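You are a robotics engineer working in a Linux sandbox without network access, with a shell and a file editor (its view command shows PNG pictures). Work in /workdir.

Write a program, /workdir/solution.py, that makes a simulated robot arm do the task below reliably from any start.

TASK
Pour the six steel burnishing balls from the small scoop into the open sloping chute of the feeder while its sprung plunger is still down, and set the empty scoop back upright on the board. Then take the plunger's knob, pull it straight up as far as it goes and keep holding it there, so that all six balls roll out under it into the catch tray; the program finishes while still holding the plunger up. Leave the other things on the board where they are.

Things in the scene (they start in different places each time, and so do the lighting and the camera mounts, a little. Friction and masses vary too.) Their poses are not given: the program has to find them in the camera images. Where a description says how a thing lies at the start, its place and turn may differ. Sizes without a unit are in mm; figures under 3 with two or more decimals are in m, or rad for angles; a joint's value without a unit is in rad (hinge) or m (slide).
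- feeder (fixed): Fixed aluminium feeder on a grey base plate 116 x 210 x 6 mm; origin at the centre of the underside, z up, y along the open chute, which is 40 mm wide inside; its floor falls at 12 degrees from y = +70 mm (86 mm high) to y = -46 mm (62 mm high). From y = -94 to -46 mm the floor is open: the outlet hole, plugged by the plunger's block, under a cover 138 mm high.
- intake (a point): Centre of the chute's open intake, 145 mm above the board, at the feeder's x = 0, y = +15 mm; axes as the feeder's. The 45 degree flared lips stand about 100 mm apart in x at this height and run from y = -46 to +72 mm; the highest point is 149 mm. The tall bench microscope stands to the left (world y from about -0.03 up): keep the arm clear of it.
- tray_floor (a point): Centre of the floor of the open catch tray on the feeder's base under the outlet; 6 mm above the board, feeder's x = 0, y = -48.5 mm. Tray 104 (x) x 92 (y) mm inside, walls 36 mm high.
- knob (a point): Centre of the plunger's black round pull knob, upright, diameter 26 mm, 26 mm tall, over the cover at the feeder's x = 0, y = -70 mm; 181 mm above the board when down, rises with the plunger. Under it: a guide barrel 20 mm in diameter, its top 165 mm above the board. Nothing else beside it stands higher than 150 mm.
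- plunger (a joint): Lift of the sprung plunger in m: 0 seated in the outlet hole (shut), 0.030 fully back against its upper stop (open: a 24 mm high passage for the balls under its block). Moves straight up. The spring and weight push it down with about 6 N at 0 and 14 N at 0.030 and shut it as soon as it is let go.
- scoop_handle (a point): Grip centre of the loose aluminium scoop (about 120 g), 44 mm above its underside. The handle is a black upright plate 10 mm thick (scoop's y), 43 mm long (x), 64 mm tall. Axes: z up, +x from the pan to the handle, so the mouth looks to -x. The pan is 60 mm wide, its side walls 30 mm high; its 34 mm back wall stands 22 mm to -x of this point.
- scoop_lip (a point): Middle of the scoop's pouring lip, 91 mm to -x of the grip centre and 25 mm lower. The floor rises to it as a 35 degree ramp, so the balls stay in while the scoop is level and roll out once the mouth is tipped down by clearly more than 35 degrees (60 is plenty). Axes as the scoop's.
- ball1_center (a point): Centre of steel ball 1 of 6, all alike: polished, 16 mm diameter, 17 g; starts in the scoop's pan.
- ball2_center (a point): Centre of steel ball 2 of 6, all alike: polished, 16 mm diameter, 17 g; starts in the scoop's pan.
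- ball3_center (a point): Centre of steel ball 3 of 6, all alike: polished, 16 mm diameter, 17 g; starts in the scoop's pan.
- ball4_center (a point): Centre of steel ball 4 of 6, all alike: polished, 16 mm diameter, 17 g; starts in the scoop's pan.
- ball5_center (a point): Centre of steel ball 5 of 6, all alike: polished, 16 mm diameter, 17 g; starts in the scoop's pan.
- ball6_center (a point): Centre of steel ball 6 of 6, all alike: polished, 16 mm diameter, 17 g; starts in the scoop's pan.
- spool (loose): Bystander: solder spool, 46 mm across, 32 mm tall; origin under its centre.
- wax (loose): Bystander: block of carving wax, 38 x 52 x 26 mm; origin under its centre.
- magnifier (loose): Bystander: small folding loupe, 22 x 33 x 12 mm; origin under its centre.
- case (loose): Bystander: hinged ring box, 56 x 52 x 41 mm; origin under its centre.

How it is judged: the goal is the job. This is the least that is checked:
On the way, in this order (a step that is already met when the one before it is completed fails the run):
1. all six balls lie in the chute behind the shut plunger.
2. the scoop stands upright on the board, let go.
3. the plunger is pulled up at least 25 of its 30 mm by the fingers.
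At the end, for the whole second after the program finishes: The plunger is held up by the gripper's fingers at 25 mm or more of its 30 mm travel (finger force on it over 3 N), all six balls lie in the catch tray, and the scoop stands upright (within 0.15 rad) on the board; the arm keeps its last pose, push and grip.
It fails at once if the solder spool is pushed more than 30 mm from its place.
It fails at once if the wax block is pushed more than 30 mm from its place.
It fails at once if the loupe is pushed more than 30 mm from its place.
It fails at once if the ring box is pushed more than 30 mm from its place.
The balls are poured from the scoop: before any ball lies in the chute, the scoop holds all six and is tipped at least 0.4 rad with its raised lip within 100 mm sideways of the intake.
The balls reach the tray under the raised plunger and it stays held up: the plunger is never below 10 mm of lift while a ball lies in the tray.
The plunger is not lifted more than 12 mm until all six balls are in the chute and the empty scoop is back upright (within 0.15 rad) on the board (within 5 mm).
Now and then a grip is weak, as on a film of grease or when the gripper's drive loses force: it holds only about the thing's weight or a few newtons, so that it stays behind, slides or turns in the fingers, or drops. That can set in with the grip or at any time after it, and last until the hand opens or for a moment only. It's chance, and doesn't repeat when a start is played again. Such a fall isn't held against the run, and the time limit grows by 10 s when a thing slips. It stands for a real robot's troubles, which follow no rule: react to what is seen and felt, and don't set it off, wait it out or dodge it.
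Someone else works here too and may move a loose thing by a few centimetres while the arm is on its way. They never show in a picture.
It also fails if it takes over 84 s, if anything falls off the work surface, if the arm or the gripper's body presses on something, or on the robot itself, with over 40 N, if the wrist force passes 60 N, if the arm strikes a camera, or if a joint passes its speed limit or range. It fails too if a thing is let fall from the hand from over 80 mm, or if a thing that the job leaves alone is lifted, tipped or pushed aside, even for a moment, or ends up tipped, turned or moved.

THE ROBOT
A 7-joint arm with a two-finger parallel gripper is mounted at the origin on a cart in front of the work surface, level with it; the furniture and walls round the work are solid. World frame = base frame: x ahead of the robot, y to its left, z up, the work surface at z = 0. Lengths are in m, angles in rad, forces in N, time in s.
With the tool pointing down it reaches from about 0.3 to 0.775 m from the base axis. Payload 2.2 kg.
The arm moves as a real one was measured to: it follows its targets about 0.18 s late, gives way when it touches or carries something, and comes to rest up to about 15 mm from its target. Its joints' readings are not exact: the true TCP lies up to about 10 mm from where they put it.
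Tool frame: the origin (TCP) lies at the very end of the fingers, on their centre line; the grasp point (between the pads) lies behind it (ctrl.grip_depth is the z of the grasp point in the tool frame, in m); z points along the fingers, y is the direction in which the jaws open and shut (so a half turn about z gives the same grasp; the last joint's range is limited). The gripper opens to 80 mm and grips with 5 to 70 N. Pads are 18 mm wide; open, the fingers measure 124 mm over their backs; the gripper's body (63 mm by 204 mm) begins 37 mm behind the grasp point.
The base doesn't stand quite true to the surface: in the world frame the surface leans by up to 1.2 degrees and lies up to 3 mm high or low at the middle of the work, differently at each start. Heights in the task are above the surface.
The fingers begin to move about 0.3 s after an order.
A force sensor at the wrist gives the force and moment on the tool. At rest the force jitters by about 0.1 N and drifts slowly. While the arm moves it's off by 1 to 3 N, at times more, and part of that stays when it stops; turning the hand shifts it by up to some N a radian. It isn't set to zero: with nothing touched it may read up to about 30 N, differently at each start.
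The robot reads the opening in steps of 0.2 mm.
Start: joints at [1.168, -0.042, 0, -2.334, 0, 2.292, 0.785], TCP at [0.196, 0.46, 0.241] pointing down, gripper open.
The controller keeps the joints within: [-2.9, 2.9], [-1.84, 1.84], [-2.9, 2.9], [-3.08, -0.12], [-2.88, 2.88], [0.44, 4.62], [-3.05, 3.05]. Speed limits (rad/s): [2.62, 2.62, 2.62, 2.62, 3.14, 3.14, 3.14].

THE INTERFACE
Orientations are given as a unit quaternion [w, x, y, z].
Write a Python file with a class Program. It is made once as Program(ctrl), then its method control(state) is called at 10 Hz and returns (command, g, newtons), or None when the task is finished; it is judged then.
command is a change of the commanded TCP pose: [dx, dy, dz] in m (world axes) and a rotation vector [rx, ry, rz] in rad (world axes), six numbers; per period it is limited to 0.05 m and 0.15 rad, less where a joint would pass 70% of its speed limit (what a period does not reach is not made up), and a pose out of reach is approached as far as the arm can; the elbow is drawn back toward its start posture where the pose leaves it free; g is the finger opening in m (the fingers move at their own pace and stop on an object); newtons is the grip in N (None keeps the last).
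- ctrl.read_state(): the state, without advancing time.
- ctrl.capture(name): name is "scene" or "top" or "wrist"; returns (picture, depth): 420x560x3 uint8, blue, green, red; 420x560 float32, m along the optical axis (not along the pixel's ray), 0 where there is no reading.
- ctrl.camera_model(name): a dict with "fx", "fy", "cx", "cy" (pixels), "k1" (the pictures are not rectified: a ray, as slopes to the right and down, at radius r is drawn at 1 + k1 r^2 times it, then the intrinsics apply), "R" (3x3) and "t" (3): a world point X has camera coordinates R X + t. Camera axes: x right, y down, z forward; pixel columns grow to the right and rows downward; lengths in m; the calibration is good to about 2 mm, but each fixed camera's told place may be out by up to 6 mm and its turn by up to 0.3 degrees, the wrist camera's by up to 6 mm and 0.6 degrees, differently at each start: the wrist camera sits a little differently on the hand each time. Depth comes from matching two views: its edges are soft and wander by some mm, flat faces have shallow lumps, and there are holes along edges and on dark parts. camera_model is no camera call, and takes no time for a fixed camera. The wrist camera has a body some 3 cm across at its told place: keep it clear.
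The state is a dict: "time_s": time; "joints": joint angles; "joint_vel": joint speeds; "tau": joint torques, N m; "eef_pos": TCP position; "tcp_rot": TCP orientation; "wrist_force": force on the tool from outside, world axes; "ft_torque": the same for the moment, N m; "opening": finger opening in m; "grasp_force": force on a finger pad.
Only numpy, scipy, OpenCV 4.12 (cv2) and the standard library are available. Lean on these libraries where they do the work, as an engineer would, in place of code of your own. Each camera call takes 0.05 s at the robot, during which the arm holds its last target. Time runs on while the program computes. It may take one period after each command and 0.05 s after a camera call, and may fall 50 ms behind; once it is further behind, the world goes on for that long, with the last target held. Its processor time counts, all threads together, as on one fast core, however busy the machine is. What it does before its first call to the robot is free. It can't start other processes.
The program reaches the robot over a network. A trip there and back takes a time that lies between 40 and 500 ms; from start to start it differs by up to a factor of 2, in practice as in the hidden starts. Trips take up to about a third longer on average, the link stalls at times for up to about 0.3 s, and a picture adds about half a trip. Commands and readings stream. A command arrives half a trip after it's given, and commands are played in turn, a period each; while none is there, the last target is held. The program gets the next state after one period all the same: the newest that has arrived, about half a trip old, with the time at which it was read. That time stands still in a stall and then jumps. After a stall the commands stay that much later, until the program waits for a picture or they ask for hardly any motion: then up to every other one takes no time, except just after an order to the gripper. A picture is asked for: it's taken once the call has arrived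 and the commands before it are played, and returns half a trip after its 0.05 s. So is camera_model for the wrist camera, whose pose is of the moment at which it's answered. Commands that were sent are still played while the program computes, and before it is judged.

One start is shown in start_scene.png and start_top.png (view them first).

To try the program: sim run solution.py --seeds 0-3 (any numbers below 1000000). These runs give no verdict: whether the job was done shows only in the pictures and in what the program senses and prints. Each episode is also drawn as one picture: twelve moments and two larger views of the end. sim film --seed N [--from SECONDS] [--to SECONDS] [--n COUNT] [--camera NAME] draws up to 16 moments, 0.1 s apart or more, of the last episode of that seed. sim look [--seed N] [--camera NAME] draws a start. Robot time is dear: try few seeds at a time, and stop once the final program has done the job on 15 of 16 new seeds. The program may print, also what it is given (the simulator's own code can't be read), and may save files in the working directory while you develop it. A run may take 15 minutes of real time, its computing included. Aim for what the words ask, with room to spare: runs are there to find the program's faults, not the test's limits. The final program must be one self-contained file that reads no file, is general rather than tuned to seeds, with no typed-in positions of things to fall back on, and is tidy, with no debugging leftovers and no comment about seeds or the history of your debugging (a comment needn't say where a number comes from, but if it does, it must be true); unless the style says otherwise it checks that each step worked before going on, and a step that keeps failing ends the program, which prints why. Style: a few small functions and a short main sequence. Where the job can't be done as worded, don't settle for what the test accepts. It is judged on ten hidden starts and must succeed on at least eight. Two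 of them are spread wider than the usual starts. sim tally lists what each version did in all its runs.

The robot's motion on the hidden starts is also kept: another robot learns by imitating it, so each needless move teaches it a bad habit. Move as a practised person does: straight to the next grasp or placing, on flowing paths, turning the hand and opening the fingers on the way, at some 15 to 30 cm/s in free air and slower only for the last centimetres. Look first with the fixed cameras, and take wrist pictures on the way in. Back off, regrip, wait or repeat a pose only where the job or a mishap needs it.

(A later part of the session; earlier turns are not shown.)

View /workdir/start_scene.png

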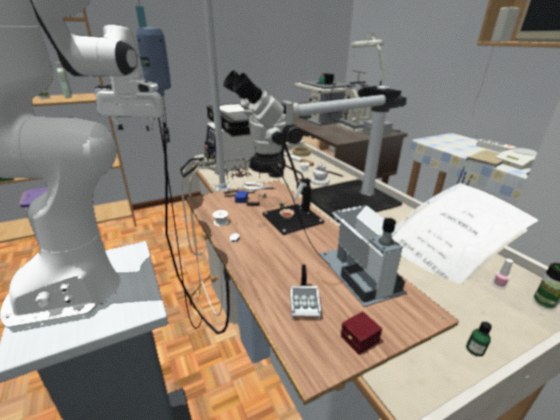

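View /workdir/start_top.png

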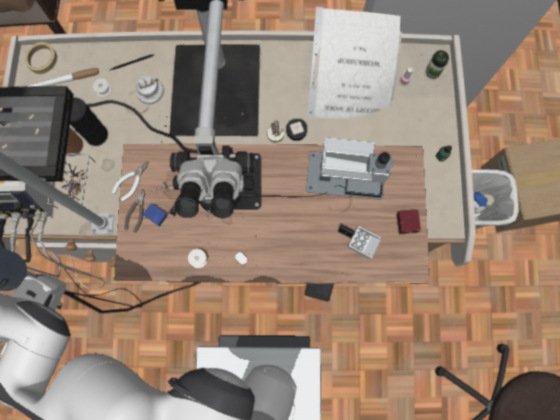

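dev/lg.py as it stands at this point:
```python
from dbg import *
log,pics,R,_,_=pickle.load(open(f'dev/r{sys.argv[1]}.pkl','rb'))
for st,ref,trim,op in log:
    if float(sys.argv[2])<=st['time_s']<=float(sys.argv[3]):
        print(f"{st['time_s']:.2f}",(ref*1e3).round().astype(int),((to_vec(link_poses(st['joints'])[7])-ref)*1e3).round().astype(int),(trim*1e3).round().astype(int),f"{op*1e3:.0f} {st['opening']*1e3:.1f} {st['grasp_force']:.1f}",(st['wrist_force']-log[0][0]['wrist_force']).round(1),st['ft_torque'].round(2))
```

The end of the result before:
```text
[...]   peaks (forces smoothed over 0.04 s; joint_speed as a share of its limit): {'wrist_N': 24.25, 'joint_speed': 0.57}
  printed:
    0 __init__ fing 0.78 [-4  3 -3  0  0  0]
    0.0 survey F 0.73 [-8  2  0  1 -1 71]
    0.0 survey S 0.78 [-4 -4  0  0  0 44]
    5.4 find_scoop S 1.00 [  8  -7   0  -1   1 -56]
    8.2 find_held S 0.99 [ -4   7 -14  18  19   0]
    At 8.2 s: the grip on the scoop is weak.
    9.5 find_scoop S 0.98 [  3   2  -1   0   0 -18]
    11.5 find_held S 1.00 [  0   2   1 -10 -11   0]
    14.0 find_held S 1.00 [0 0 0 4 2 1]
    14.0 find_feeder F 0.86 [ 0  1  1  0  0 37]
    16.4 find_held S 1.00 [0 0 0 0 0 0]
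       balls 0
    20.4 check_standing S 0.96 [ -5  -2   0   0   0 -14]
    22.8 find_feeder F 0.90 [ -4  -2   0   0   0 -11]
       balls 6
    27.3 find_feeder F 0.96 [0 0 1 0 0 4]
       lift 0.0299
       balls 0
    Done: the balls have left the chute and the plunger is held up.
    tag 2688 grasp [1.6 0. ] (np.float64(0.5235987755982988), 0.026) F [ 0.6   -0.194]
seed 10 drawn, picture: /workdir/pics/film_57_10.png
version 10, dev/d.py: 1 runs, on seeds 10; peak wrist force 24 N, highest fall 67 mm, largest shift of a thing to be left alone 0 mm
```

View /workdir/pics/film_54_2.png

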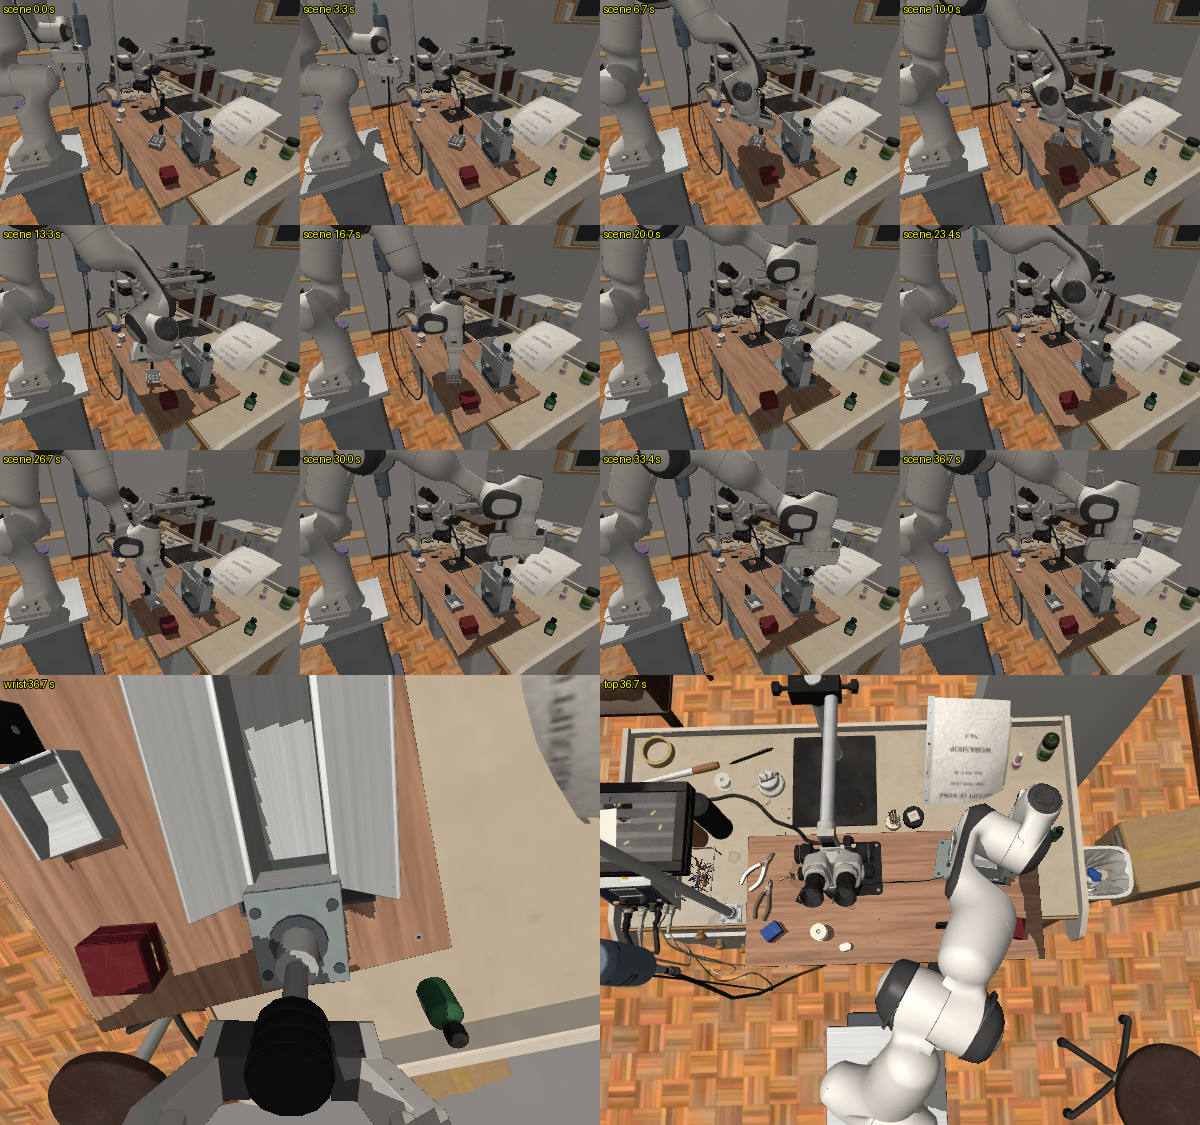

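```bash
cd /workdir && export OMP_NUM_THREADS=1 OPENBLAS_NUM_THREADS=1 && python3 dev/lg.py 4238 5 14; echo; python3 dev/lg.py 2688 5 12; python3 dev/lg.py 2688 22 30
```

```text
5.03 [ 392 -160   91 -231   -7 -191] [-10   5  21   7   7   6] [ 1  0  0  1 -1  0] 38 38.0 0.0 [-1.3 -2.5 -0.3] [-0.14  0.13  0.12]
5.12 [ 392 -160   90 -231   -7 -191] [-7  3 14 -4  3  5] [ 2 -1  0  1 -2 -1] 38 38.0 0.0 [-1.7 -1.6 -0.1] [-0.06  0.12  0.13]
5.22 [ 392 -160   90 -231   -7 -191] [-6  5  6 -8  0  8] [ 3 -1  1  3 -2 -3] 38 38.0 0.0 [-1.4 -1.  -0.5] [-0.01  0.13  0.15]
5.33 [ 393 -160   94 -243   -7 -191] [-6  5 -3  3 -2 10] [ 3 -2  1  5 -2 -4] 38 38.0 0.0 [-1.5 -1.2 -0.5] [-0.    0.13  0.14]
6.04 [ 396 -159  100 -276   -8 -191] [ -7   1 -10  35   2   7] [ 4 -3  1  6 -2 -5] 38 38.0 0.0 [-1.7 -1.1 -0. ] [-0.03  0.13  0.14]
6.14 [ 401 -157  104 -316   -8 -191] [-11   0 -15  75   2   7] [ 4 -3  1  8 -2 -7] 38 38.0 0.0 [-1.9 -1.  -0.2] [-0.03  0.16  0.14]
6.24 [ 406 -156  105 -350   -8 -192] [-15  -2 -15 102   3   4] [ 4 -3  1 10 -2 -7] 38 38.0 0.0 [-2.2 -0.9 -0.3] [0.02 0.18 0.15]
6.34 [ 410 -156  101 -365   -8 -192] [-14  -6  -8  99  -2  -1] [ 4 -3  1 12 -2 -7] 38 38.0 0.0 [-2.3 -1.1 -0.5] [-0.02  0.17  0.14]
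6.43 [ 410 -156   97 -365   -8 -192] [-10  -7   0  78  -7  -7] [ 3 -2  2 13 -1 -5] 38 38.0 0.0 [-1.8 -1.3  0. ] [-0.03  0.14  0.13]
6.54 [ 411 -156   95 -365   -8 -192] [ -5  -7   5  54 -11 -11] [ 2 -1  3 13  1 -3] 38 38.0 0.0 [-1.1 -0.8  0.1] [-0.02  0.11  0.14]
6.64 [ 411 -156   94 -365   -8 -192] [ -3  -5   7  38  -9 -14] [ 2 -1  3 11  3 -1] 38 38.0 0.0 [-1.7 -1.   0.2] [-0.01  0.12  0.15]
6.73 [ 411 -156   93 -361   -8 -192] [ -2  -3   8  31  -6 -13] [ 2 -1  3  5  3  1] 38 38.0 0.0 [-2.  -1.3  0. ] [0.01 0.15 0.14]
7.07 [ 412 -158   89 -352   -8 -192] [-3  2  9 14 -1 -8] [ 2 -1  3  1  3  2] 38 38.0 0.0 [-2.  -1.1  0. ] [0.02 0.16 0.15]
7.17 [ 413 -159   83 -341   -8 -191] [-4  3 16  2  0 -8] [ 2 -1  4 -4  4  4] 38 38.0 0.0 [-1.9 -1.3  0.2] [-0.    0.14  0.15]
7.28 [ 414 -160   75 -332   -8 -191] [-6  4 22 -7  0 -6] [ 3 -1  4 -9  3  5] 38 38.0 0.0 [-1.9 -1.3  0.2] [-0.    0.15  0.14]
7.37 [ 416 -161   67 -329   -8 -191] [ -7   6  28 -10   0  -1] [  3  -1   4 -13   3   5] 38 38.0 0.0 [-2.1 -1.8  0.2] [0.01 0.14 0.15]
7.47 [ 417 -161   60 -329   -8 -191] [ -9   6  31 -12   0   5] [  4  -1   4 -16   3   4] 38 38.0 0.0 [-2.2 -1.1  0.3] [0.01 0.15 0.15]
7.57 [ 418 -162   54 -329   -8 -191] [ -8   6  31 -15   0   9] [  4  -1   4 -16   3   2] 38 38.0 0.0 [-2.2 -0.9  0.3] [0.   0.12 0.14]
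7.67 [ 419 -162   51 -329   -8 -191] [ -8   5  26 -19  -1  11] [  5  -2   4 -14   3   0] 38 38.0 0.0 [-2.2 -1.3  0.4] [0.   0.13 0.14]
7.77 [ 419 -162   50 -329   -8 -191] [ -6   4  20 -23  -1  12] [  5  -2   4 -10   4  -2] 38 38.0 0.0 [-2.  -0.9  0. ] [-0.    0.12  0.15]
7.87 [ 419 -162   50 -329   -8 -191] [ -5   4  13 -25  -2  13] [ 6 -3  4 -6  4 -4] 38 38.0 0.0 [-2.  -1.  -0.8] [0.01 0.12 0.14]
7.97 [ 419 -162   50 -329   -8 -191] [ -4   3   8 -25  -1  12] [ 6 -3  4 -1  4 -6] 0 38.0 0.0 [-1.8 -1.1 -0.4] [0.01 0.12 0.15]
8.07 [ 419 -162   50 -329   -8 -191] [ -3   3   5 -25   1  11] [ 6 -4  4  3  4 -8] 0 38.0 0.0 [-1.8 -1.1 -0.1] [0.01 0.13 0.13]
8.18 [ 419 -162   50 -329   -8 -191] [ -1   2   5 -24   3   8] [ 6 -4  5  7  3 -9] 0 38.0 0.0 [-2.1 -1.2 -0.1] [-0.01  0.12  0.15]
8.28 [ 419 -162   50 -329   -8 -191] [ -1   1   6 -23   5   5] [  6  -4   4  12   2 -10] 0 38.0 0.0 [-1.9 -1.2 -0.1] [-0.01  0.13  0.14]
8.37 [ 419 -162   50 -329   -8 -191] [  0   1   6 -22   7   3] [  6  -4   4  12   2 -10] 0 37.8 0.0 [-2.1 -1.2 -0.1] [-0.01  0.13  0.15]
8.46 [ 419 -162   50 -329   -8 -191] [  0   1   6 -21   8   1] [  6  -4   4  12   2 -10] 0 31.8 0.0 [-2.  -1.1 -0.2] [-0.01  0.14  0.14]
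8.57 [ 419 -162   50 -329   -8 -191] [  1   0   6 -18   8  -1] [  6  -4   4  12   2 -10] 0 21.5 0.0 [-2.1 -1.1 -0.1] [-0.01  0.14  0.14]
8.67 [ 419 -162   50 -329   -8 -191] [  1   0   6 -14   8  -1] [  6  -4   4  12   2 -10] 0 11.4 0.0 [-2.1 -0.9 -0.1] [0.   0.15 0.15]
8.77 [ 419 -162   52 -329   -8 -191] [ 1  0  5 -9  7 -2] [  6  -4   3  13   1 -10] 0 9.5 69.7 [-2.4 -0.6  0.3] [-0.    0.24  0.13]
8.87 [ 419 -162   56 -329   -8 -191] [ 1  0  1 -5  6 -2] [ 6 -4  3 14  0 -9] 0 9.5 69.7 [-2.2 -0.8 -0.2] [-0.    0.24  0.14]
8.97 [ 419 -162   62 -329   -8 -191] [ 1 -1 -5 -1  5 -3] [ 6 -4  3 14 -1 -9] 0 9.9 6.8 [-2.  -0.7  0.2] [0.02 0.16 0.15]
9.07 [ 419 -162   67 -329   -8 -191] [  1  -1 -11   4   4  -3] [ 6 -4  3 14 -1 -9] 0 10.1 5.6 [-2.2 -0.9 -0.4] [-0.02  0.2   0.15]
9.17 [ 419 -162   71 -329   -8 -191] [  1  -1 -14  10   3  -3] [ 5 -4  3 12 -2 -8] 0 10.1 5.6 [-2.2 -1.1 -0.4] [-0.11  0.23  0.11]
9.27 [ 419 -162   72 -329   -8 -191] [  2  -1 -14  16   1  -6] [ 5 -3  3  9 -2 -7] 0 10.1 5.6 [-2.3 -0.8 -0.8] [0.02 0.21 0.15]
9.37 [ 419 -162   70 -329   -8 -191] [  3  -2 -10  19  -1  -6] [ 5 -3  3  9 -2 -7] 0 9.5 70.0 [-1.8 -0.9 -2.7] [0.05 0.29 0.14]
9.67 [ 419 -162   66 -329   -8 -191] [ 3 -5 -1 17 -4 -3] [ 5 -3  3  9 -2 -7] 0 9.5 70.0 [-1.9 -1.3 -2.3] [0.05 0.29 0.14]
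9.78 [ 419 -162   60 -329   -8 -191] [ 3 -5  5 16 -4 -3] [ 5 -3  3  9 -2 -7] 0 9.5 70.0 [-1.9 -1.2 -2.3] [0.06 0.29 0.14]
9.88 [ 419 -162   55 -329   -8 -191] [ 3 -4 11 16 -4 -3] [ 5 -3  3  9 -2 -7] 0 9.5 70.0 [-2.  -1.2 -2.5] [0.07 0.29 0.15]
9.97 [ 419 -162   51 -329   -8 -191] [ 3 -4 14 17 -4 -2] [ 5 -3  3  9 -2 -7] 0 9.5 70.0 [-1.8 -1.  -2.2] [0.04 0.26 0.14]
10.07 [ 419 -162   50 -329   -8 -191] [ 2 -4 13 17 -4  3] [ 5 -3  3  9 -2 -7] 0 9.5 70.0 [-2.1 -1.4 -2. ] [0.03 0.28 0.14]
10.18 [ 419 -162   50 -329   -8 -191] [ 0 -3  8 17 -4  9] [ 5 -3  3  9 -2 -7] 38 9.5 70.0 [-3.  -0.7  1.3] [-0.03  0.07  0.13]
10.27 [ 419 -162   50 -329   -8 -191] [ 1 -3  8 17 -5  0] [ 5 -3  3  9 -2 -7] 38 9.5 70.0 [-2.2 -1.1  1.6] [-0.04  0.07  0.13]
10.37 [ 419 -162   50 -329   -8 -191] [ 2 -3  8 17 -4 -3] [ 5 -3  3  9 -2 -7] 38 9.5 70.0 [-2.5 -0.9  1.9] [0.   0.16 0.13]
10.47 [ 419 -162   50 -329   -8 -191] [ 2 -3  8 17 -4 -3] [ 5 -3  3  9 -2 -7] 38 9.5 70.0 [-2.7 -0.8  2. ] [0.   0.16 0.14]
10.57 [ 419 -162   50 -329   -8 -191] [ 2 -3  8 17 -4 -3] [ 5 -3  3  9 -2 -7] 38 9.5 70.0 [-2.6 -0.8  2.1] [0.01 0.17 0.14]
10.67 [ 419 -162   50 -329   -8 -191] [ 2 -3  7 18 -4 -2] [ 5 -3  3  9 -2 -7] 38 15.7 0.0 [-1.8 -1.3 -0.2] [-0.    0.13  0.14]
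10.76 [ 419 -162   50 -329   -8 -191] [ 1 -3  6 18 -4  0] [ 5 -3  3  9 -2 -7] 38 24.4 0.0 [-1.9 -1.3  0.1] [0.01 0.15 0.15]
10.87 [ 418 -163   50 -326   -8 -191] [ 1 -2  6 14 -4  2] [ 5 -3  2  6 -1 -7] 38 34.7 0.0 [-1.7 -1.2  0.2] [0.01 0.14 0.13]
11.22 [ 418 -164   50 -321   -8 -191] [ 1  0  5 10 -4  2] [ 4 -3  1  5 -1 -8] 38 38.0 0.0 [-2.  -1.1  0.1] [-0.    0.13  0.14]
11.32 [ 418 -165   50 -317   -8 -191] [ 2  1  5  5 -4  2] [ 4 -3  0  3  0 -8] 38 38.0 0.0 [-1.9 -1.1  0.1] [0.   0.14 0.14]
11.42 [ 418 -166   50 -314   -8 -191] [ 2  2  5  3 -4  1] [ 4 -3 -1  2  1 -8] 38 38.0 0.0 [-1.9 -1.2  0.1] [0.02 0.12 0.15]
11.52 [ 418 -166   50 -314   -8 -191] [ 2  1  5  3 -3  1] [ 4 -3 -2  0  1 -8] 0 38.0 0.0 [-1.7 -1.3  0.1] [0.01 0.13 0.14]
11.62 [ 418 -166   50 -314   -8 -191] [ 1  0  4  3 -2  1] [ 3 -3 -2  0  2 -9] 0 38.0 0.0 [-2.2 -1.3 -0.2] [0.   0.14 0.14]
11.72 [ 418 -166   50 -314   -8 -191] [ 1 -1  3  3 -2  1] [ 3 -3 -3 -1  2 -9] 0 38.0 0.0 [-2.  -1.2 -0.2] [-0.01  0.14  0.14]
11.82 [ 418 -166   50 -314   -8 -191] [ 0 -2  2  2 -1  1] [ 3 -3 -3 -1  2 -9] 0 38.0 0.0 [-2.  -1.1 -0.1] [-0.02  0.14  0.15]
11.91 [ 418 -166   50 -314   -8 -191] [ 0 -2  1  3 -1  1] [ 3 -3 -3 -1  2 -9] 0 38.0 0.0 [-2.  -1.3  0.1] [-0.    0.14  0.15]
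12.02 [ 418 -166   50 -314   -8 -191] [-1 -2  0  4 -1  1] [ 3 -3 -3 -1  2 -9] 0 31.0 0.0 [-1.7 -1.2 -0. ] [-0.    0.14  0.15]
12.12 [ 418 -166   50 -314   -8 -191] [-1 -2  0  6 -1  1] [ 3 -3 -3 -1  2 -9] 0 21.5 0.0 [-1.9 -0.9 -0.2] [0.   0.14 0.15]
12.12 [ 418 -166   50 -314   -8 -191] [-1 -2  0  6 -1  1] [ 3 -3 -3 -1  2 -9] 0 21.5 0.0 [-1.9 -0.9 -0.2] [0.   0.14 0.15]
12.32 [ 418 -166   50 -314   -8 -191] [ 0 -2  0  7 -1 -1] [ 3 -3 -3 -1  2 -9] 0 9.7 69.7 [-2.1 -0.7  0.9] [-0.02  0.22  0.13]
12.42 [ 418 -166   52 -314   -8 -191] [ 0 -2 -2  8 -1 -1] [ 3 -2 -3 -2  2 -9] 0 9.7 69.7 [-2.2 -0.9  0.9] [-0.02  0.23  0.13]
12.52 [ 418 -166   56 -314   -8 -191] [ 0 -2 -6  8 -1 -1] [ 3 -2 -3 -4  3 -9] 0 9.7 69.7 [-2.1 -0.8  0.8] [-0.    0.24  0.14]
12.62 [ 418 -166   62 -314   -8 -191] [  0  -2 -12   8  -1  -1] [ 3 -2 -3 -5  3 -9] 0 9.7 69.7 [-2.1 -0.7  0.7] [0.   0.24 0.14]
12.72 [ 418 -166   67 -314   -8 -191] [  0  -2 -18   8  -1  -1] [ 3 -1 -3 -7  3 -9] 0 9.7 69.7 [-1.9 -1.   0.3] [-0.03  0.21  0.14]
12.82 [ 418 -166   71 -314   -8 -191] [  0  -2 -21   6  -1  -1] [ 3 -1 -3 -8  3 -8] 0 9.7 69.7 [-1.8 -1.5 -0.3] [-0.13  0.16  0.14]
12.92 [ 418 -166   72 -314   -8 -191] [  0  -2 -22   5  -1  -1] [ 3 -1 -3 -9  3 -8] 0 9.7 69.7 [-1.9 -1.3 -2.3] [0.06 0.32 0.15]
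13.03 [ 418 -165   77 -323   -8 -190] [  0  -3 -26  12   0  -4] [ 3 -1 -3 -9  3 -7] 0 9.7 69.7 [-1.9 -1.2 -2.7] [0.05 0.31 0.14]
13.38 [ 421 -164   88 -328   -8 -183] [  0  -3 -28  14   3 -12] [ 2  0 -3 -8  3 -7] 0 9.7 69.7 [-2.  -1.2 -2.3] [0.05 0.29 0.14]
13.47 [ 426 -165  107 -323   -8 -168] [ -5  -3 -46   7   3 -28] [ 2  0 -3 -8  3 -7] 0 9.7 69.7 [-2.4 -1.  -3.2] [0.04 0.33 0.14]
13.58 [ 435 -167  129 -301   -8 -144] [-13   0 -65 -22   5 -50] [ 2  0 -3 -8  3 -7] 0 9.7 69.7 [-2.2 -0.9 -3.9] [0.04 0.33 0.14]
13.68 [ 444 -172  152 -263   -7 -114] [-21   5 -79 -64   6 -74] [ 2  0 -3 -8  3 -7] 0 9.7 69.7 [-2.8 -1.2 -4. ] [0.05 0.44 0.12]
13.78 [ 454 -176  175 -225   -7  -85] [-25  10 -86 -98   8 -93] [ 2  0 -3 -8  3 -7] 0 9.7 69.7 [-2.8 -0.6 -3. ] [0.05 0.36 0.13]
13.87 [ 464 -181  197 -187   -7  -56] [ -26   14  -89 -124    9 -109] [ 2  0 -3 -8  3 -7] 0 9.7 69.7 [-2.5 -0.7 -2.9] [0.05 0.31 0.14]
13.97 [ 473 -185  220 -148   -6  -27] [ -24   16  -84 -148   11 -116] [ 2  0 -3 -8  3 -7] 0 9.7 69.7 [-1.3 -0.9 -2.2] [0.01 0.2  0.13]

5.06 [ 430 -260   90 2447   -1  -15] [ -7   5   3  -7  12 -12] [  3  -1   0  15 -15  -6] 71 71.0 0.0 [ 0.6 -1.1 -0.2] [-0.27 -0.31  0.46]
5.53 [ 432 -261   87 2435   -1  -15] [ -4   6   4   8  -7 -14] [  4  -2   1  17 -14  -4] 71 71.0 0.0 [ 0.4 -1.1 -0.1] [-0.35 -0.29  0.46]
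5.54 [ 434 -263   82 2419   -1  -15] [ -7   8   9  24  -7 -14] [  4  -3   1  19 -12  -1] 71 71.0 0.0 [ 0.4 -1.2 -0.1] [-0.35 -0.3   0.47]
5.73 [ 436 -265   75 2405    0  -15] [ -7   9  16  37 -12 -11] [  4  -3   1  21 -10   1] 71 71.0 0.0 [ 0.5 -1.1  0.1] [-0.35 -0.29  0.45]
5.83 [ 437 -265   67 2398    0  -15] [ -7   9  24  43 -14  -9] [ 4 -4  1 22 -8  2] 71 71.0 0.0 [ 0.3 -1.3  0.1] [-0.35 -0.26  0.45]
5.94 [ 437 -266   59 2397    0  -15] [ -6   8  31  43 -17  -6] [ 4 -4  1 23 -5  3] 71 71.0 0.0 [ 0.5 -0.8  0.6] [-0.34 -0.26  0.46]
6.04 [ 437 -265   53 2397    0  -15] [ -4   5  34  41 -16  -2] [ 3 -4  1 23 -2  4] 71 71.0 0.0 [ 0.6 -0.6  0.8] [-0.35 -0.26  0.46]
6.13 [ 437 -265   49 2397    0  -15] [ -4   3  33  39 -13   0] [ 3 -4  1 20  0  4] 71 71.0 0.0 [ 0.4 -1.5  0.1] [-0.36 -0.27  0.45]
6.23 [ 437 -265   47 2397    0  -15] [-4  1 27 38 -8  0] [ 4 -4  1 15  1  4] 71 71.0 0.0 [ 0.4 -1.7  0.2] [-0.36 -0.27  0.46]
6.33 [ 437 -265   47 2397    0  -15] [-4  0 19 38 -3  0] [ 5 -4  1  8  2  4] 71 71.0 0.0 [ 0.6 -1.1 -0.5] [-0.35 -0.27  0.46]
6.44 [ 437 -265   47 2397    0  -15] [-4  0 10 37  0 -1] [ 5 -4  1  2  2  4] 0 71.0 0.0 [ 0.1 -1.4 -0.1] [-0.34 -0.28  0.46]
6.54 [ 437 -265   47 2397    0  -15] [-4  0  5 33  1 -1] [ 6 -4  1 -4  2  4] 0 71.0 0.0 [ 0.5 -1.  -0.4] [-0.33 -0.27  0.46]
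6.63 [ 437 -265   47 2397    0  -15] [-3  1  3 27 -2 -1] [ 7 -4  1 -9  2  4] 0 71.0 0.0 [ 0.6 -1.  -0.3] [-0.33 -0.27  0.45]
6.73 [ 437 -265   47 2397    0  -15] [-2  1  2 21 -4 -2] [  7  -4   1 -13   3   5] 0 71.0 0.0 [ 0.3 -1.3 -0.1] [-0.34 -0.28  0.47]
6.83 [ 437 -265   47 2397    0  -15] [-1  1  2 15 -5 -2] [  7  -4   1 -13   3   5] 0 71.0 0.0 [ 0.3 -1.1  0. ] [-0.34 -0.28  0.46]
6.93 [ 437 -265   47 2397    0  -15] [ 0  1  2  9 -5 -2] [  7  -4   1 -13   3   5] 0 70.2 0.0 [ 0.4 -1.3  0.1] [-0.34 -0.27  0.46]
7.04 [ 437 -265   47 2397    0  -15] [ 1  0  2  3 -4 -2] [  7  -4   1 -13   3   5] 0 61.7 0.0 [ 0.5 -1.1 -0. ] [-0.34 -0.28  0.47]
7.14 [ 437 -265   47 2397    0  -15] [ 2  0  2 -1 -3 -2] [  7  -4   1 -13   3   5] 0 52.0 0.0 [ 0.6 -1.5 -0.2] [-0.34 -0.28  0.46]
7.23 [ 437 -265   47 2397    0  -15] [ 2  0  2 -2 -2 -2] [  7  -4   1 -13   3   5] 0 42.9 7.9 [ 1.1 -0.3  1.8] [-0.12 -0.39  0.47]
7.34 [ 437 -265   49 2397    0  -15] [ 2 -1  0 -4 -2 -1] [  7  -4   1 -12   3   5] 0 42.3 70.0 [-0.4 -0.6  3.4] [-0.2  -0.07  0.45]
7.43 [ 437 -265   53 2397    0  -15] [ 3 -1 -4 -4 -1 -1] [  6  -4   1 -11   3   5] 0 42.3 70.0 [ 0.  -1.1  1.8] [-0.43 -0.08  0.45]
7.53 [ 437 -265   59 2397    0  -15] [  3  -1 -10  -4  -1  -1] [  6  -4   1 -10   4   5] 0 43.1 4.8 [ 0.3 -1.2  0.9] [-0.39 -0.25  0.47]
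7.62 [ 437 -265   65 2397    0  -15] [  3  -1 -17  -4   0  -1] [  5  -4   1 -10   4   5] 0 43.1 4.2 [ 0.3 -1.1  0.4] [-0.36 -0.27  0.47]
7.73 [ 437 -265   68 2397    0  -15] [  3  -1 -20  -4   0  -1] [ 4 -3  1 -9  4  5] 0 43.1 4.2 [ 0.3 -1.  -0.4] [-0.35 -0.26  0.47]
7.84 [ 437 -265   69 2397    0  -15] [  4  -2 -20  -4   2   1] [ 4 -3  1 -8  3  5] 0 42.9 4.2 [ 0.2 -1.3 -0.5] [-0.37 -0.19  0.47]
7.94 [ 437 -265   68 2397    0  -15] [  6  -3 -14  -4   2   8] [ 4 -3  1 -8  3  5] 0 42.9 4.2 [-0.  -1.6 -0.1] [-0.38 -0.21  0.46]
8.29 [ 437 -265   64 2397    0  -15] [ 7 -5  0 -1  2 12] [ 4 -3  1 -8  3  5] 0 41.7 70.0 [ 0.3 -1.1 -2.3] [-0.3  -0.32  0.46]
8.38 [ 437 -265   58 2397    0  -15] [ 7 -5  5 -1  2 11] [ 4 -3  1 -8  3  5] 0 41.7 70.0 [ 0.5 -1.1 -2. ] [-0.29 -0.34  0.46]
8.49 [ 437 -265   52 2397    0  -15] [ 7 -4 11  0  2  9] [ 4 -3  1 -8  3  5] 0 41.7 70.0 [ 0.7 -1.2 -2.1] [-0.29 -0.35  0.46]
8.58 [ 437 -265   48 2397    0  -15] [ 6 -3 13  0  1  5] [ 4 -3  1 -8  3  5] 0 41.7 70.0 [ 0.3 -1.2 -1.6] [-0.29 -0.35  0.45]
8.69 [ 437 -265   47 2397    0  -15] [ 6 -3 13 -1 -1  4] [ 4 -3  1 -8  3  5] 0 41.7 70.0 [-1.1  0.2  9.7] [-0.25  0.37  0.4 ]
8.79 [ 437 -265   47 2397    0  -15] [ 6 -3 13 -2 -2  6] [ 4 -3  1 -8  3  5] 71 41.7 70.1 [-1.2  0.1 11.1] [-0.36  0.52  0.38]
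8.89 [ 437 -265   47 2397    0  -15] [ 6 -4 13 -3 -3  9] [ 4 -3  1 -8  3  5] 71 41.7 70.1 [-1.3  0.1 11.4] [-0.47  0.6   0.38]
8.99 [ 437 -265   47 2397    0  -15] [ 7 -4 13 -3 -4 10] [ 4 -3  1 -8  3  5] 71 41.7 70.1 [-1.1  0.1 11.5] [-0.5   0.62  0.38]
9.08 [ 437 -265   47 2397    0  -15] [ 7 -4 13 -3 -4 10] [ 4 -3  1 -8  3  5] 71 41.7 70.1 [-1.  -0.1 11.5] [-0.5   0.62  0.38]
9.19 [ 437 -265   47 2397    0  -15] [ 7 -4 13 -3 -4 10] [ 4 -3  1 -8  3  5] 71 43.5 0.0 [ 0.4 -1.2  0.8] [-0.33 -0.25  0.45]
9.28 [ 437 -265   47 2397    0  -15] [ 6 -3 10 -2 -4  5] [ 4 -3  1 -8  3  5] 71 51.0 0.0 [ 0.4 -1.  -0.2] [-0.32 -0.25  0.46]
9.38 [ 438 -265   47 2393    0  -15] [ 4 -3  6  2 -3  0] [ 3 -3  0 -9  4  6] 71 60.9 0.0 [ 0.3 -1.5 -0.2] [-0.33 -0.27  0.46]
9.69 [ 439 -265   46 2387    0  -15] [ 2 -3  4  8 -2 -2] [ 3 -2  0 -9  4  6] 71 71.0 0.0 [ 0.4 -1.2 -0. ] [-0.34 -0.29  0.47]
9.78 [ 440 -264   46 2382    0  -15] [ 1 -3  4 13 -2 -2] [  2  -2  -1 -10   4   6] 71 71.0 0.0 [ 0.2 -1.3  0.1] [-0.35 -0.27  0.47]
9.88 [ 441 -264   46 2378    0  -15] [ 1 -3  4 13 -3 -1] [  2  -2  -1 -10   5   6] 71 71.0 0.0 [ 0.2 -1.2  0.1] [-0.34 -0.28  0.46]
9.99 [ 441 -264   46 2378    0  -15] [ 1 -2  4  8 -2  0] [  1  -1  -2 -11   5   6] 0 71.0 0.0 [ 0.2 -1.2 -0. ] [-0.34 -0.29  0.46]
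10.09 [ 441 -264   46 2378    0  -15] [ 2 -2  3  3 -2  0] [  1  -1  -3 -11   6   7] 0 71.0 0.0 [ 0.1 -1.3  0. ] [-0.34 -0.28  0.47]
10.19 [ 441 -264   46 2378    0  -15] [ 2 -1  2  0 -1  0] [  0  -1  -3 -11   6   7] 0 71.0 0.0 [ 0.5 -1.2  0.1] [-0.33 -0.29  0.46]
10.28 [ 441 -264   46 2378    0  -15] [ 2  0  2 -1  0  0] [  0  -1  -3 -11   6   7] 0 71.0 0.0 [ 0.4 -1.1  0.3] [-0.34 -0.28  0.47]
10.39 [ 441 -264   46 2378    0  -15] [ 2  0  1 -2  0  0] [  0  -1  -3 -11   6   7] 0 69.8 0.0 [ 0.6 -1.1  0.1] [-0.34 -0.29  0.47]
10.48 [ 441 -264   46 2378    0  -15] [ 2  0  0 -3  1  0] [  0  -1  -3 -11   6   7] 0 62.5 0.0 [ 0.5 -1.3 -0.1] [-0.34 -0.29  0.48]
10.59 [ 441 -264   46 2378    0  -15] [ 2  0  0 -3  1  0] [  0  -1  -3 -11   6   7] 0 52.0 0.0 [ 0.4 -1.  -0.1] [-0.34 -0.28  0.47]
10.69 [ 441 -264   46 2378    0  -15] [ 2 -1  0 -3  1  0] [  0  -1  -3 -11   6   7] 0 42.5 69.9 [ 0.3 -1.3  0.2] [-0.37 -0.25  0.44]
10.78 [ 441 -264   47 2378    0  -15] [ 2 -1 -2 -4  1  0] [  0  -1  -3 -10   6   7] 0 42.3 70.0 [-0.4 -0.7  3.4] [-0.23 -0.06  0.45]
10.89 [ 441 -264   51 2378    0  -15] [ 2 -1 -6 -4  2  0] [-1 -1 -3 -9  5  7] 0 42.3 70.0 [-0.5 -0.6  4. ] [-0.2  -0.04  0.45]
10.99 [ 441 -264   57 2378    0  -15] [  2  -1 -12  -4   2   1] [-1  0 -3 -9  5  6] 0 42.3 70.0 [-0.4 -0.7  3.5] [-0.22 -0.08  0.45]
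11.09 [ 441 -264   63 2378    0  -15] [  2  -1 -18  -4   2   1] [-1  0 -3 -8  5  6] 0 42.3 70.0 [ 0.2 -1.2  0.3] [-0.32 -0.28  0.45]
11.18 [ 441 -264   67 2378    0  -15] [  2  -1 -21  -3   2   1] [-2  0 -3 -7  4  6] 0 42.3 70.0 [ 0.3 -1.2 -2.1] [-0.29 -0.35  0.47]
11.28 [ 441 -264   68 2378    0  -15] [  3  -1 -21  -2   2   3] [-2  0 -3 -7  4  5] 0 42.3 70.0 [ 0.2 -1.2 -2.5] [-0.27 -0.34  0.47]
11.39 [ 440 -263   73 2383    0  -15] [  5  -2 -22  -6   1   8] [-3  1 -3 -7  4  4] 0 42.3 70.0 [ 0.4 -1.  -2.3] [-0.29 -0.35  0.47]
11.64 [ 438 -262   85 2396    0  -15] [  7  -4 -29 -18   0  10] [-4  1 -3 -7  4  2] 0 42.3 70.0 [ 0.4 -1.  -2. ] [-0.29 -0.33  0.47]
11.73 [ 435 -261  104 2415   -1  -15] [  9  -5 -47 -37   1   9] [-4  1 -3 -7  4  2] 0 42.3 70.0 [ 0.4 -1.3 -2.8] [-0.29 -0.33  0.46]
11.84 [ 436 -257  127 2427   -7  -15] [  8  -8 -65 -45   6   8] [-4  1 -3 -7  4  2] 0 42.3 70.0 [ 0.3 -1.  -3.2] [-0.28 -0.34  0.46]
11.94 [ 443 -252  147 2420  -20  -15] [  0 -12 -74 -32  18   6] [-4  1 -3 -7  4  2] 0 42.3 70.0 [ 0.5 -1.6 -3.8] [-0.28 -0.32  0.46]
22.06 [ 591 -267  235 1278   13   -7] [ -39  -14   38 -148  -33  -11] [  3  -4   6 -12  -3   0] 71 71.0 0.0 [-0.3 -0.3  1.5] [-0.6  -0.03  0.28]
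22.17 [ 597 -265  225 1292   13   -7] [ -33  -11   45 -128  -30  -11] [  3  -4   6 -12  -3   0] 71 71.0 0.0 [ 0.5 -0.5  1.5] [-0.6  -0.03  0.3 ]
22.27 [ 599 -264  219 1298   13   -7] [ -24   -6   40 -102  -20  -10] [  3  -4   6 -12  -3   0] 71 71.0 0.0 [ 0.4 -0.3  1.3] [-0.61 -0.09  0.31]
22.37 [ 599 -264  215 1298   13   -7] [-15  -2  29 -76  -7 -11] [  3  -4   6 -12  -3   0] 71 71.0 0.0 [0.2 0.2 0.7] [-0.59 -0.13  0.33]
22.46 [ 599 -264  213 1298   13   -7] [ -9   1  18 -59   1 -11] [ 4 -4  7 -4 -3  2] 71 71.0 0.0 [ 0.5 -0.5 -0.8] [-0.59 -0.17  0.34]
22.56 [ 599 -264  213 1298   13   -7] [ -5   2   9 -49   5 -12] [ 4 -5  7  4 -4  4] 71 71.0 0.0 [ 0.4 -0.2 -1.2] [-0.59 -0.16  0.34]
22.66 [ 598 -264  211 1298   13   -7] [ -2   2   6 -43   5 -12] [ 5 -5  7 10 -4  6] 71 71.0 0.0 [ 0.2 -0.2 -0.6] [-0.61 -0.14  0.33]
22.92 [ 597 -265  208 1298   13   -7] [  1   2  12 -29  -1 -10] [ 5 -5  7 15 -4  7] 71 71.0 0.0 [-0.2 -0.2  0.1] [-0.62 -0.14  0.34]
23.01 [ 595 -265  202 1298   13   -7] [  3   2  18 -26  -2 -10] [ 5 -6  7 19 -4  9] 71 71.0 0.0 [-0.3  0.   0.1] [-0.58 -0.1   0.34]
23.11 [ 594 -265  194 1298   13   -7] [  4   2  25 -22  -1  -9] [ 5 -6  7 23 -3 11] 71 71.0 0.0 [-0.1 -0.3  0.4] [-0.59 -0.13  0.35]
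23.22 [ 594 -266  186 1298   13   -7] [  5   1  30 -16   0  -8] [ 5 -6  7 26 -3 12] 71 71.0 0.0 [-0.2 -0.2  0.5] [-0.59 -0.13  0.34]
23.31 [ 594 -265  181 1298   13   -7] [  5   0  31 -13   1  -7] [ 5 -5  7 29 -4 14] 71 71.0 0.0 [ 0.1 -0.5  0.9] [-0.59 -0.13  0.35]
23.42 [ 594 -265  177 1298   13   -7] [ 5 -2 27 -9  1 -6] [ 4 -5  7 30 -4 15] 71 71.0 0.0 [-0.1 -0.1  0.4] [-0.6  -0.13  0.35]
23.51 [ 594 -265  176 1298   13   -7] [ 6 -2 21 -6  2 -5] [ 4 -5  7 31 -4 16] 71 71.0 0.0 [-0.1  0.4  0.1] [-0.6  -0.13  0.35]
23.61 [ 594 -265  176 1298   13   -7] [ 6 -3 14 -4  2 -4] [ 3 -4  7 32 -4 16] 71 71.0 0.0 [ 0.3 -0.4 -0.2] [-0.6  -0.14  0.36]
23.72 [ 594 -265  176 1298   13   -7] [ 6 -3  9 -1  1 -3] [ 1 -4  7 32 -5 17] 0 71.0 0.0 [ 0.1  0.1 -0.6] [-0.6  -0.15  0.36]
23.82 [ 594 -265  176 1298   13   -7] [ 7 -2  8  1  0 -1] [ 0 -3  7 32 -5 17] 0 71.0 0.0 [ 0.  -0.2 -0. ] [-0.59 -0.14  0.36]
23.91 [ 594 -265  176 1298   13   -7] [ 7 -2  8  2 -1  0] [-1 -3  7 32 -5 17] 0 71.0 0.0 [ 0.1 -0.2  0.1] [-0.58 -0.14  0.36]
24.01 [ 594 -265  176 1298   13   -7] [ 7 -2  8  2 -1  1] [-2 -3  7 31 -4 17] 0 71.0 0.0 [-0.1 -0.2  0.2] [-0.58 -0.14  0.35]
24.11 [ 594 -265  176 1298   13   -7] [ 6 -2  7  3 -1  2] [-2 -3  7 31 -4 17] 0 70.2 0.0 [ 0.1 -0.2  0.1] [-0.58 -0.14  0.35]
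24.21 [ 594 -265  176 1298   13   -7] [ 6 -2  6  3 -1  2] [-2 -3  7 31 -4 17] 0 62.5 0.0 [-0.1 -0.2  0.1] [-0.58 -0.13  0.35]
24.32 [ 594 -265  176 1298   13   -7] [ 5 -2  5  3  0  3] [-2 -3  7 31 -4 17] 0 52.0 0.0 [ 0.1 -0.4  0.2] [-0.58 -0.13  0.35]
24.42 [ 594 -265  176 1298   13   -7] [ 5 -2  4  3  0  4] [-2 -3  7 31 -4 17] 0 42.1 0.0 [-0.1 -0.1  0.1] [-0.59 -0.14  0.35]
24.52 [ 594 -265  176 1298   13   -7] [ 1 -1  4  3  8  4] [-2 -3  7 31 -4 17] 0 32.0 3.1 [-6.1  1.7  0.8] [-0.04  1.1   0.36]
24.62 [ 594 -265  176 1298   13   -7] [-2  0  4  3 10  4] [-2 -3  7 31 -4 17] 0 25.2 69.8 [-2.   0.2 -3.7] [-0.66 -0.08  0.34]
24.71 [ 594 -265  181 1298   13   -7] [-2  0 -1  3  9  5] [-2 -3  7 31 -4 17] 0 25.2 69.8 [-3.5  0.9  1.1] [-0.4   0.42  0.33]
24.82 [ 594 -266  186 1298   13   -7] [-2  0 -6  3  9  6] [-2 -3  7 31 -4 17] 0 25.2 69.8 [-3.7  1.2  1. ] [-0.33  0.39  0.33]
24.91 [ 594 -266  191 1298   13   -7] [ -2   0 -11   3   9   6] [-2 -3  7 31 -4 17] 0 25.2 69.8 [-3.3  1.2 -0.5] [-0.36  0.29  0.33]
25.01 [ 594 -266  196 1298   13   -7] [ -2   0 -15   3   9   7] [-2 -3  7 31 -4 17] 0 25.2 69.8 [-3.   0.9 -3. ] [-0.42  0.17  0.32]
25.12 [ 594 -266  201 1298   13   -7] [ -2   0 -20   4   9   7] [-2 -3  7 31 -4 17] 0 25.2 69.8 [-2.4  0.8 -5.7] [-0.46  0.03  0.32]
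25.22 [ 594 -266  206 1298   13   -7] [ -2   0 -25   4   9   8] [-2 -3  7 31 -4 17] 0 25.2 69.8 [-3.1  1.1 -6.6] [-0.36  0.19  0.33]
25.32 [ 594 -266  211 1298   13   -7] [ -2   0 -28   4   8   9] [-2 -3  7 31 -4 17] 0 25.2 69.7 [-2.2  0.5 -7.2] [-0.41  0.07  0.31]
25.41 [ 594 -266  216 1298   13   -7] [ -2   0 -30   4   7   9] [-2 -3  7 31 -4 17] 0 25.2 69.7 [-1.3  0.3 -7.9] [-0.47 -0.08  0.3 ]
25.52 [ 594 -266  221 1298   13   -7] [ -2   0 -31   4   5  10] [-2 -3  7 31 -4 17] 0 25.2 69.7 [ 0.4 -0.6 -8.3] [-0.55 -0.27  0.3 ]
25.62 [ 594 -266  226 1298   13   -7] [ -2   0 -32   4   3  11] [-2 -3  7 31 -4 17] 0 25.2 69.6 [ 1.9 -0.9 -9.6] [-0.63 -0.45  0.29]
25.72 [ 594 -266  229 1298   13   -7] [ -2   0 -32   4   2  12] [-2 -3  7 31 -4 17] 0 25.2 69.6 [  1.7  -1.2 -10.6] [-0.64 -0.51  0.28]
25.81 [ 594 -266  232 1298   13   -7] [ -2   0 -32   4   2  12] [-2 -3  7 31 -4 17] 0 25.2 69.6 [  2.1  -0.9 -11. ] [-0.64 -0.54  0.28]
25.92 [ 594 -266  235 1298   13   -7] [ -2   0 -32   4   3  13] [-2 -3  7 31 -4 17] 0 25.2 69.6 [  1.8  -1.  -11.7] [-0.64 -0.62  0.28]
26.00 [ 594 -266  238 1298   13   -7] [ -2   0 -33   5   4  13] [-2 -3  7 31 -4 17] 0 25.2 69.6 [  2.1  -0.9 -12.4] [-0.66 -0.67  0.28]
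26.10 [ 594 -266  241 1298   13   -7] [ -2   0 -34   5   4  13] [-2 -3  7 31 -4 17] 0 25.2 69.6 [  2.   -0.9 -13.1] [-0.64 -0.7   0.28]
26.22 [ 594 -266  244 1298   13   -7] [ -2   0 -34   5   4  14] [-2 -3  7 31 -4 17] 0 25.2 69.9 [  0.9  -0.1 -13.7] [-0.76 -0.84  0.3 ]
26.27 [ 594 -266  247 1298   13   -7] [ -2   0 -36   6   4  14] [-2 -3  7 31 -4 17] 0 25.2 69.9 [  0.9  -0.5 -13.9] [-0.78 -0.85  0.3 ]
26.27 [ 594 -266  250 1298   13   -7] [ -2   0 -39   6   4  14] [-2 -3  7 31 -4 17] 0 25.2 69.9 [  0.9  -0.5 -13.9] [-0.78 -0.85  0.3 ]
26.50 [ 594 -266  250 1298   13   -7] [ -2   0 -39   6   4  15] [-2 -3  7 31 -4 17] 0 25.2 69.9 [  3.3  -1.4 -19.5] [-1.   -1.45  0.28]
26.61 [ 594 -266  250 1298   13   -7] [ -2   0 -39   6   4  15] [-2 -3  7 31 -4 17] 0 25.2 69.9 [  3.9  -1.5 -21.5] [-1.05 -1.62  0.29]
26.72 [ 594 -266  250 1298   13   -7] [ -2   0 -39   6   5  15] [-2 -3  7 31 -4 17] 0 25.2 69.9 [  4.7  -1.9 -23.8] [-1.15 -1.84  0.3 ]
26.81 [ 594 -266  250 1298   13   -7] [ -2   0 -39   6   5  15] [-2 -3  7 31 -4 17] 0 25.2 69.9 [  4.8  -1.9 -24. ] [-1.16 -1.86  0.28]
26.92 [ 594 -266  250 1298   13   -7] [ -2   0 -39   6   5  15] [-2 -3  7 31 -4 17] 0 25.2 69.9 [  4.7  -2.  -23.8] [-1.14 -1.86  0.29]
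27.02 [ 594 -266  250 1298   13   -7] [ -2   0 -39   6   5  16] [-2 -3  7 31 -4 17] 0 25.2 69.9 [  4.5  -1.9 -24. ] [-1.14 -1.87  0.29]
27.11 [ 594 -266  250 1298   13   -7] [ -2   0 -39   6   5  16] [-2 -3  7 31 -4 17] 0 25.2 69.9 [  4.8  -1.8 -23.9] [-1.13 -1.86  0.29]
```

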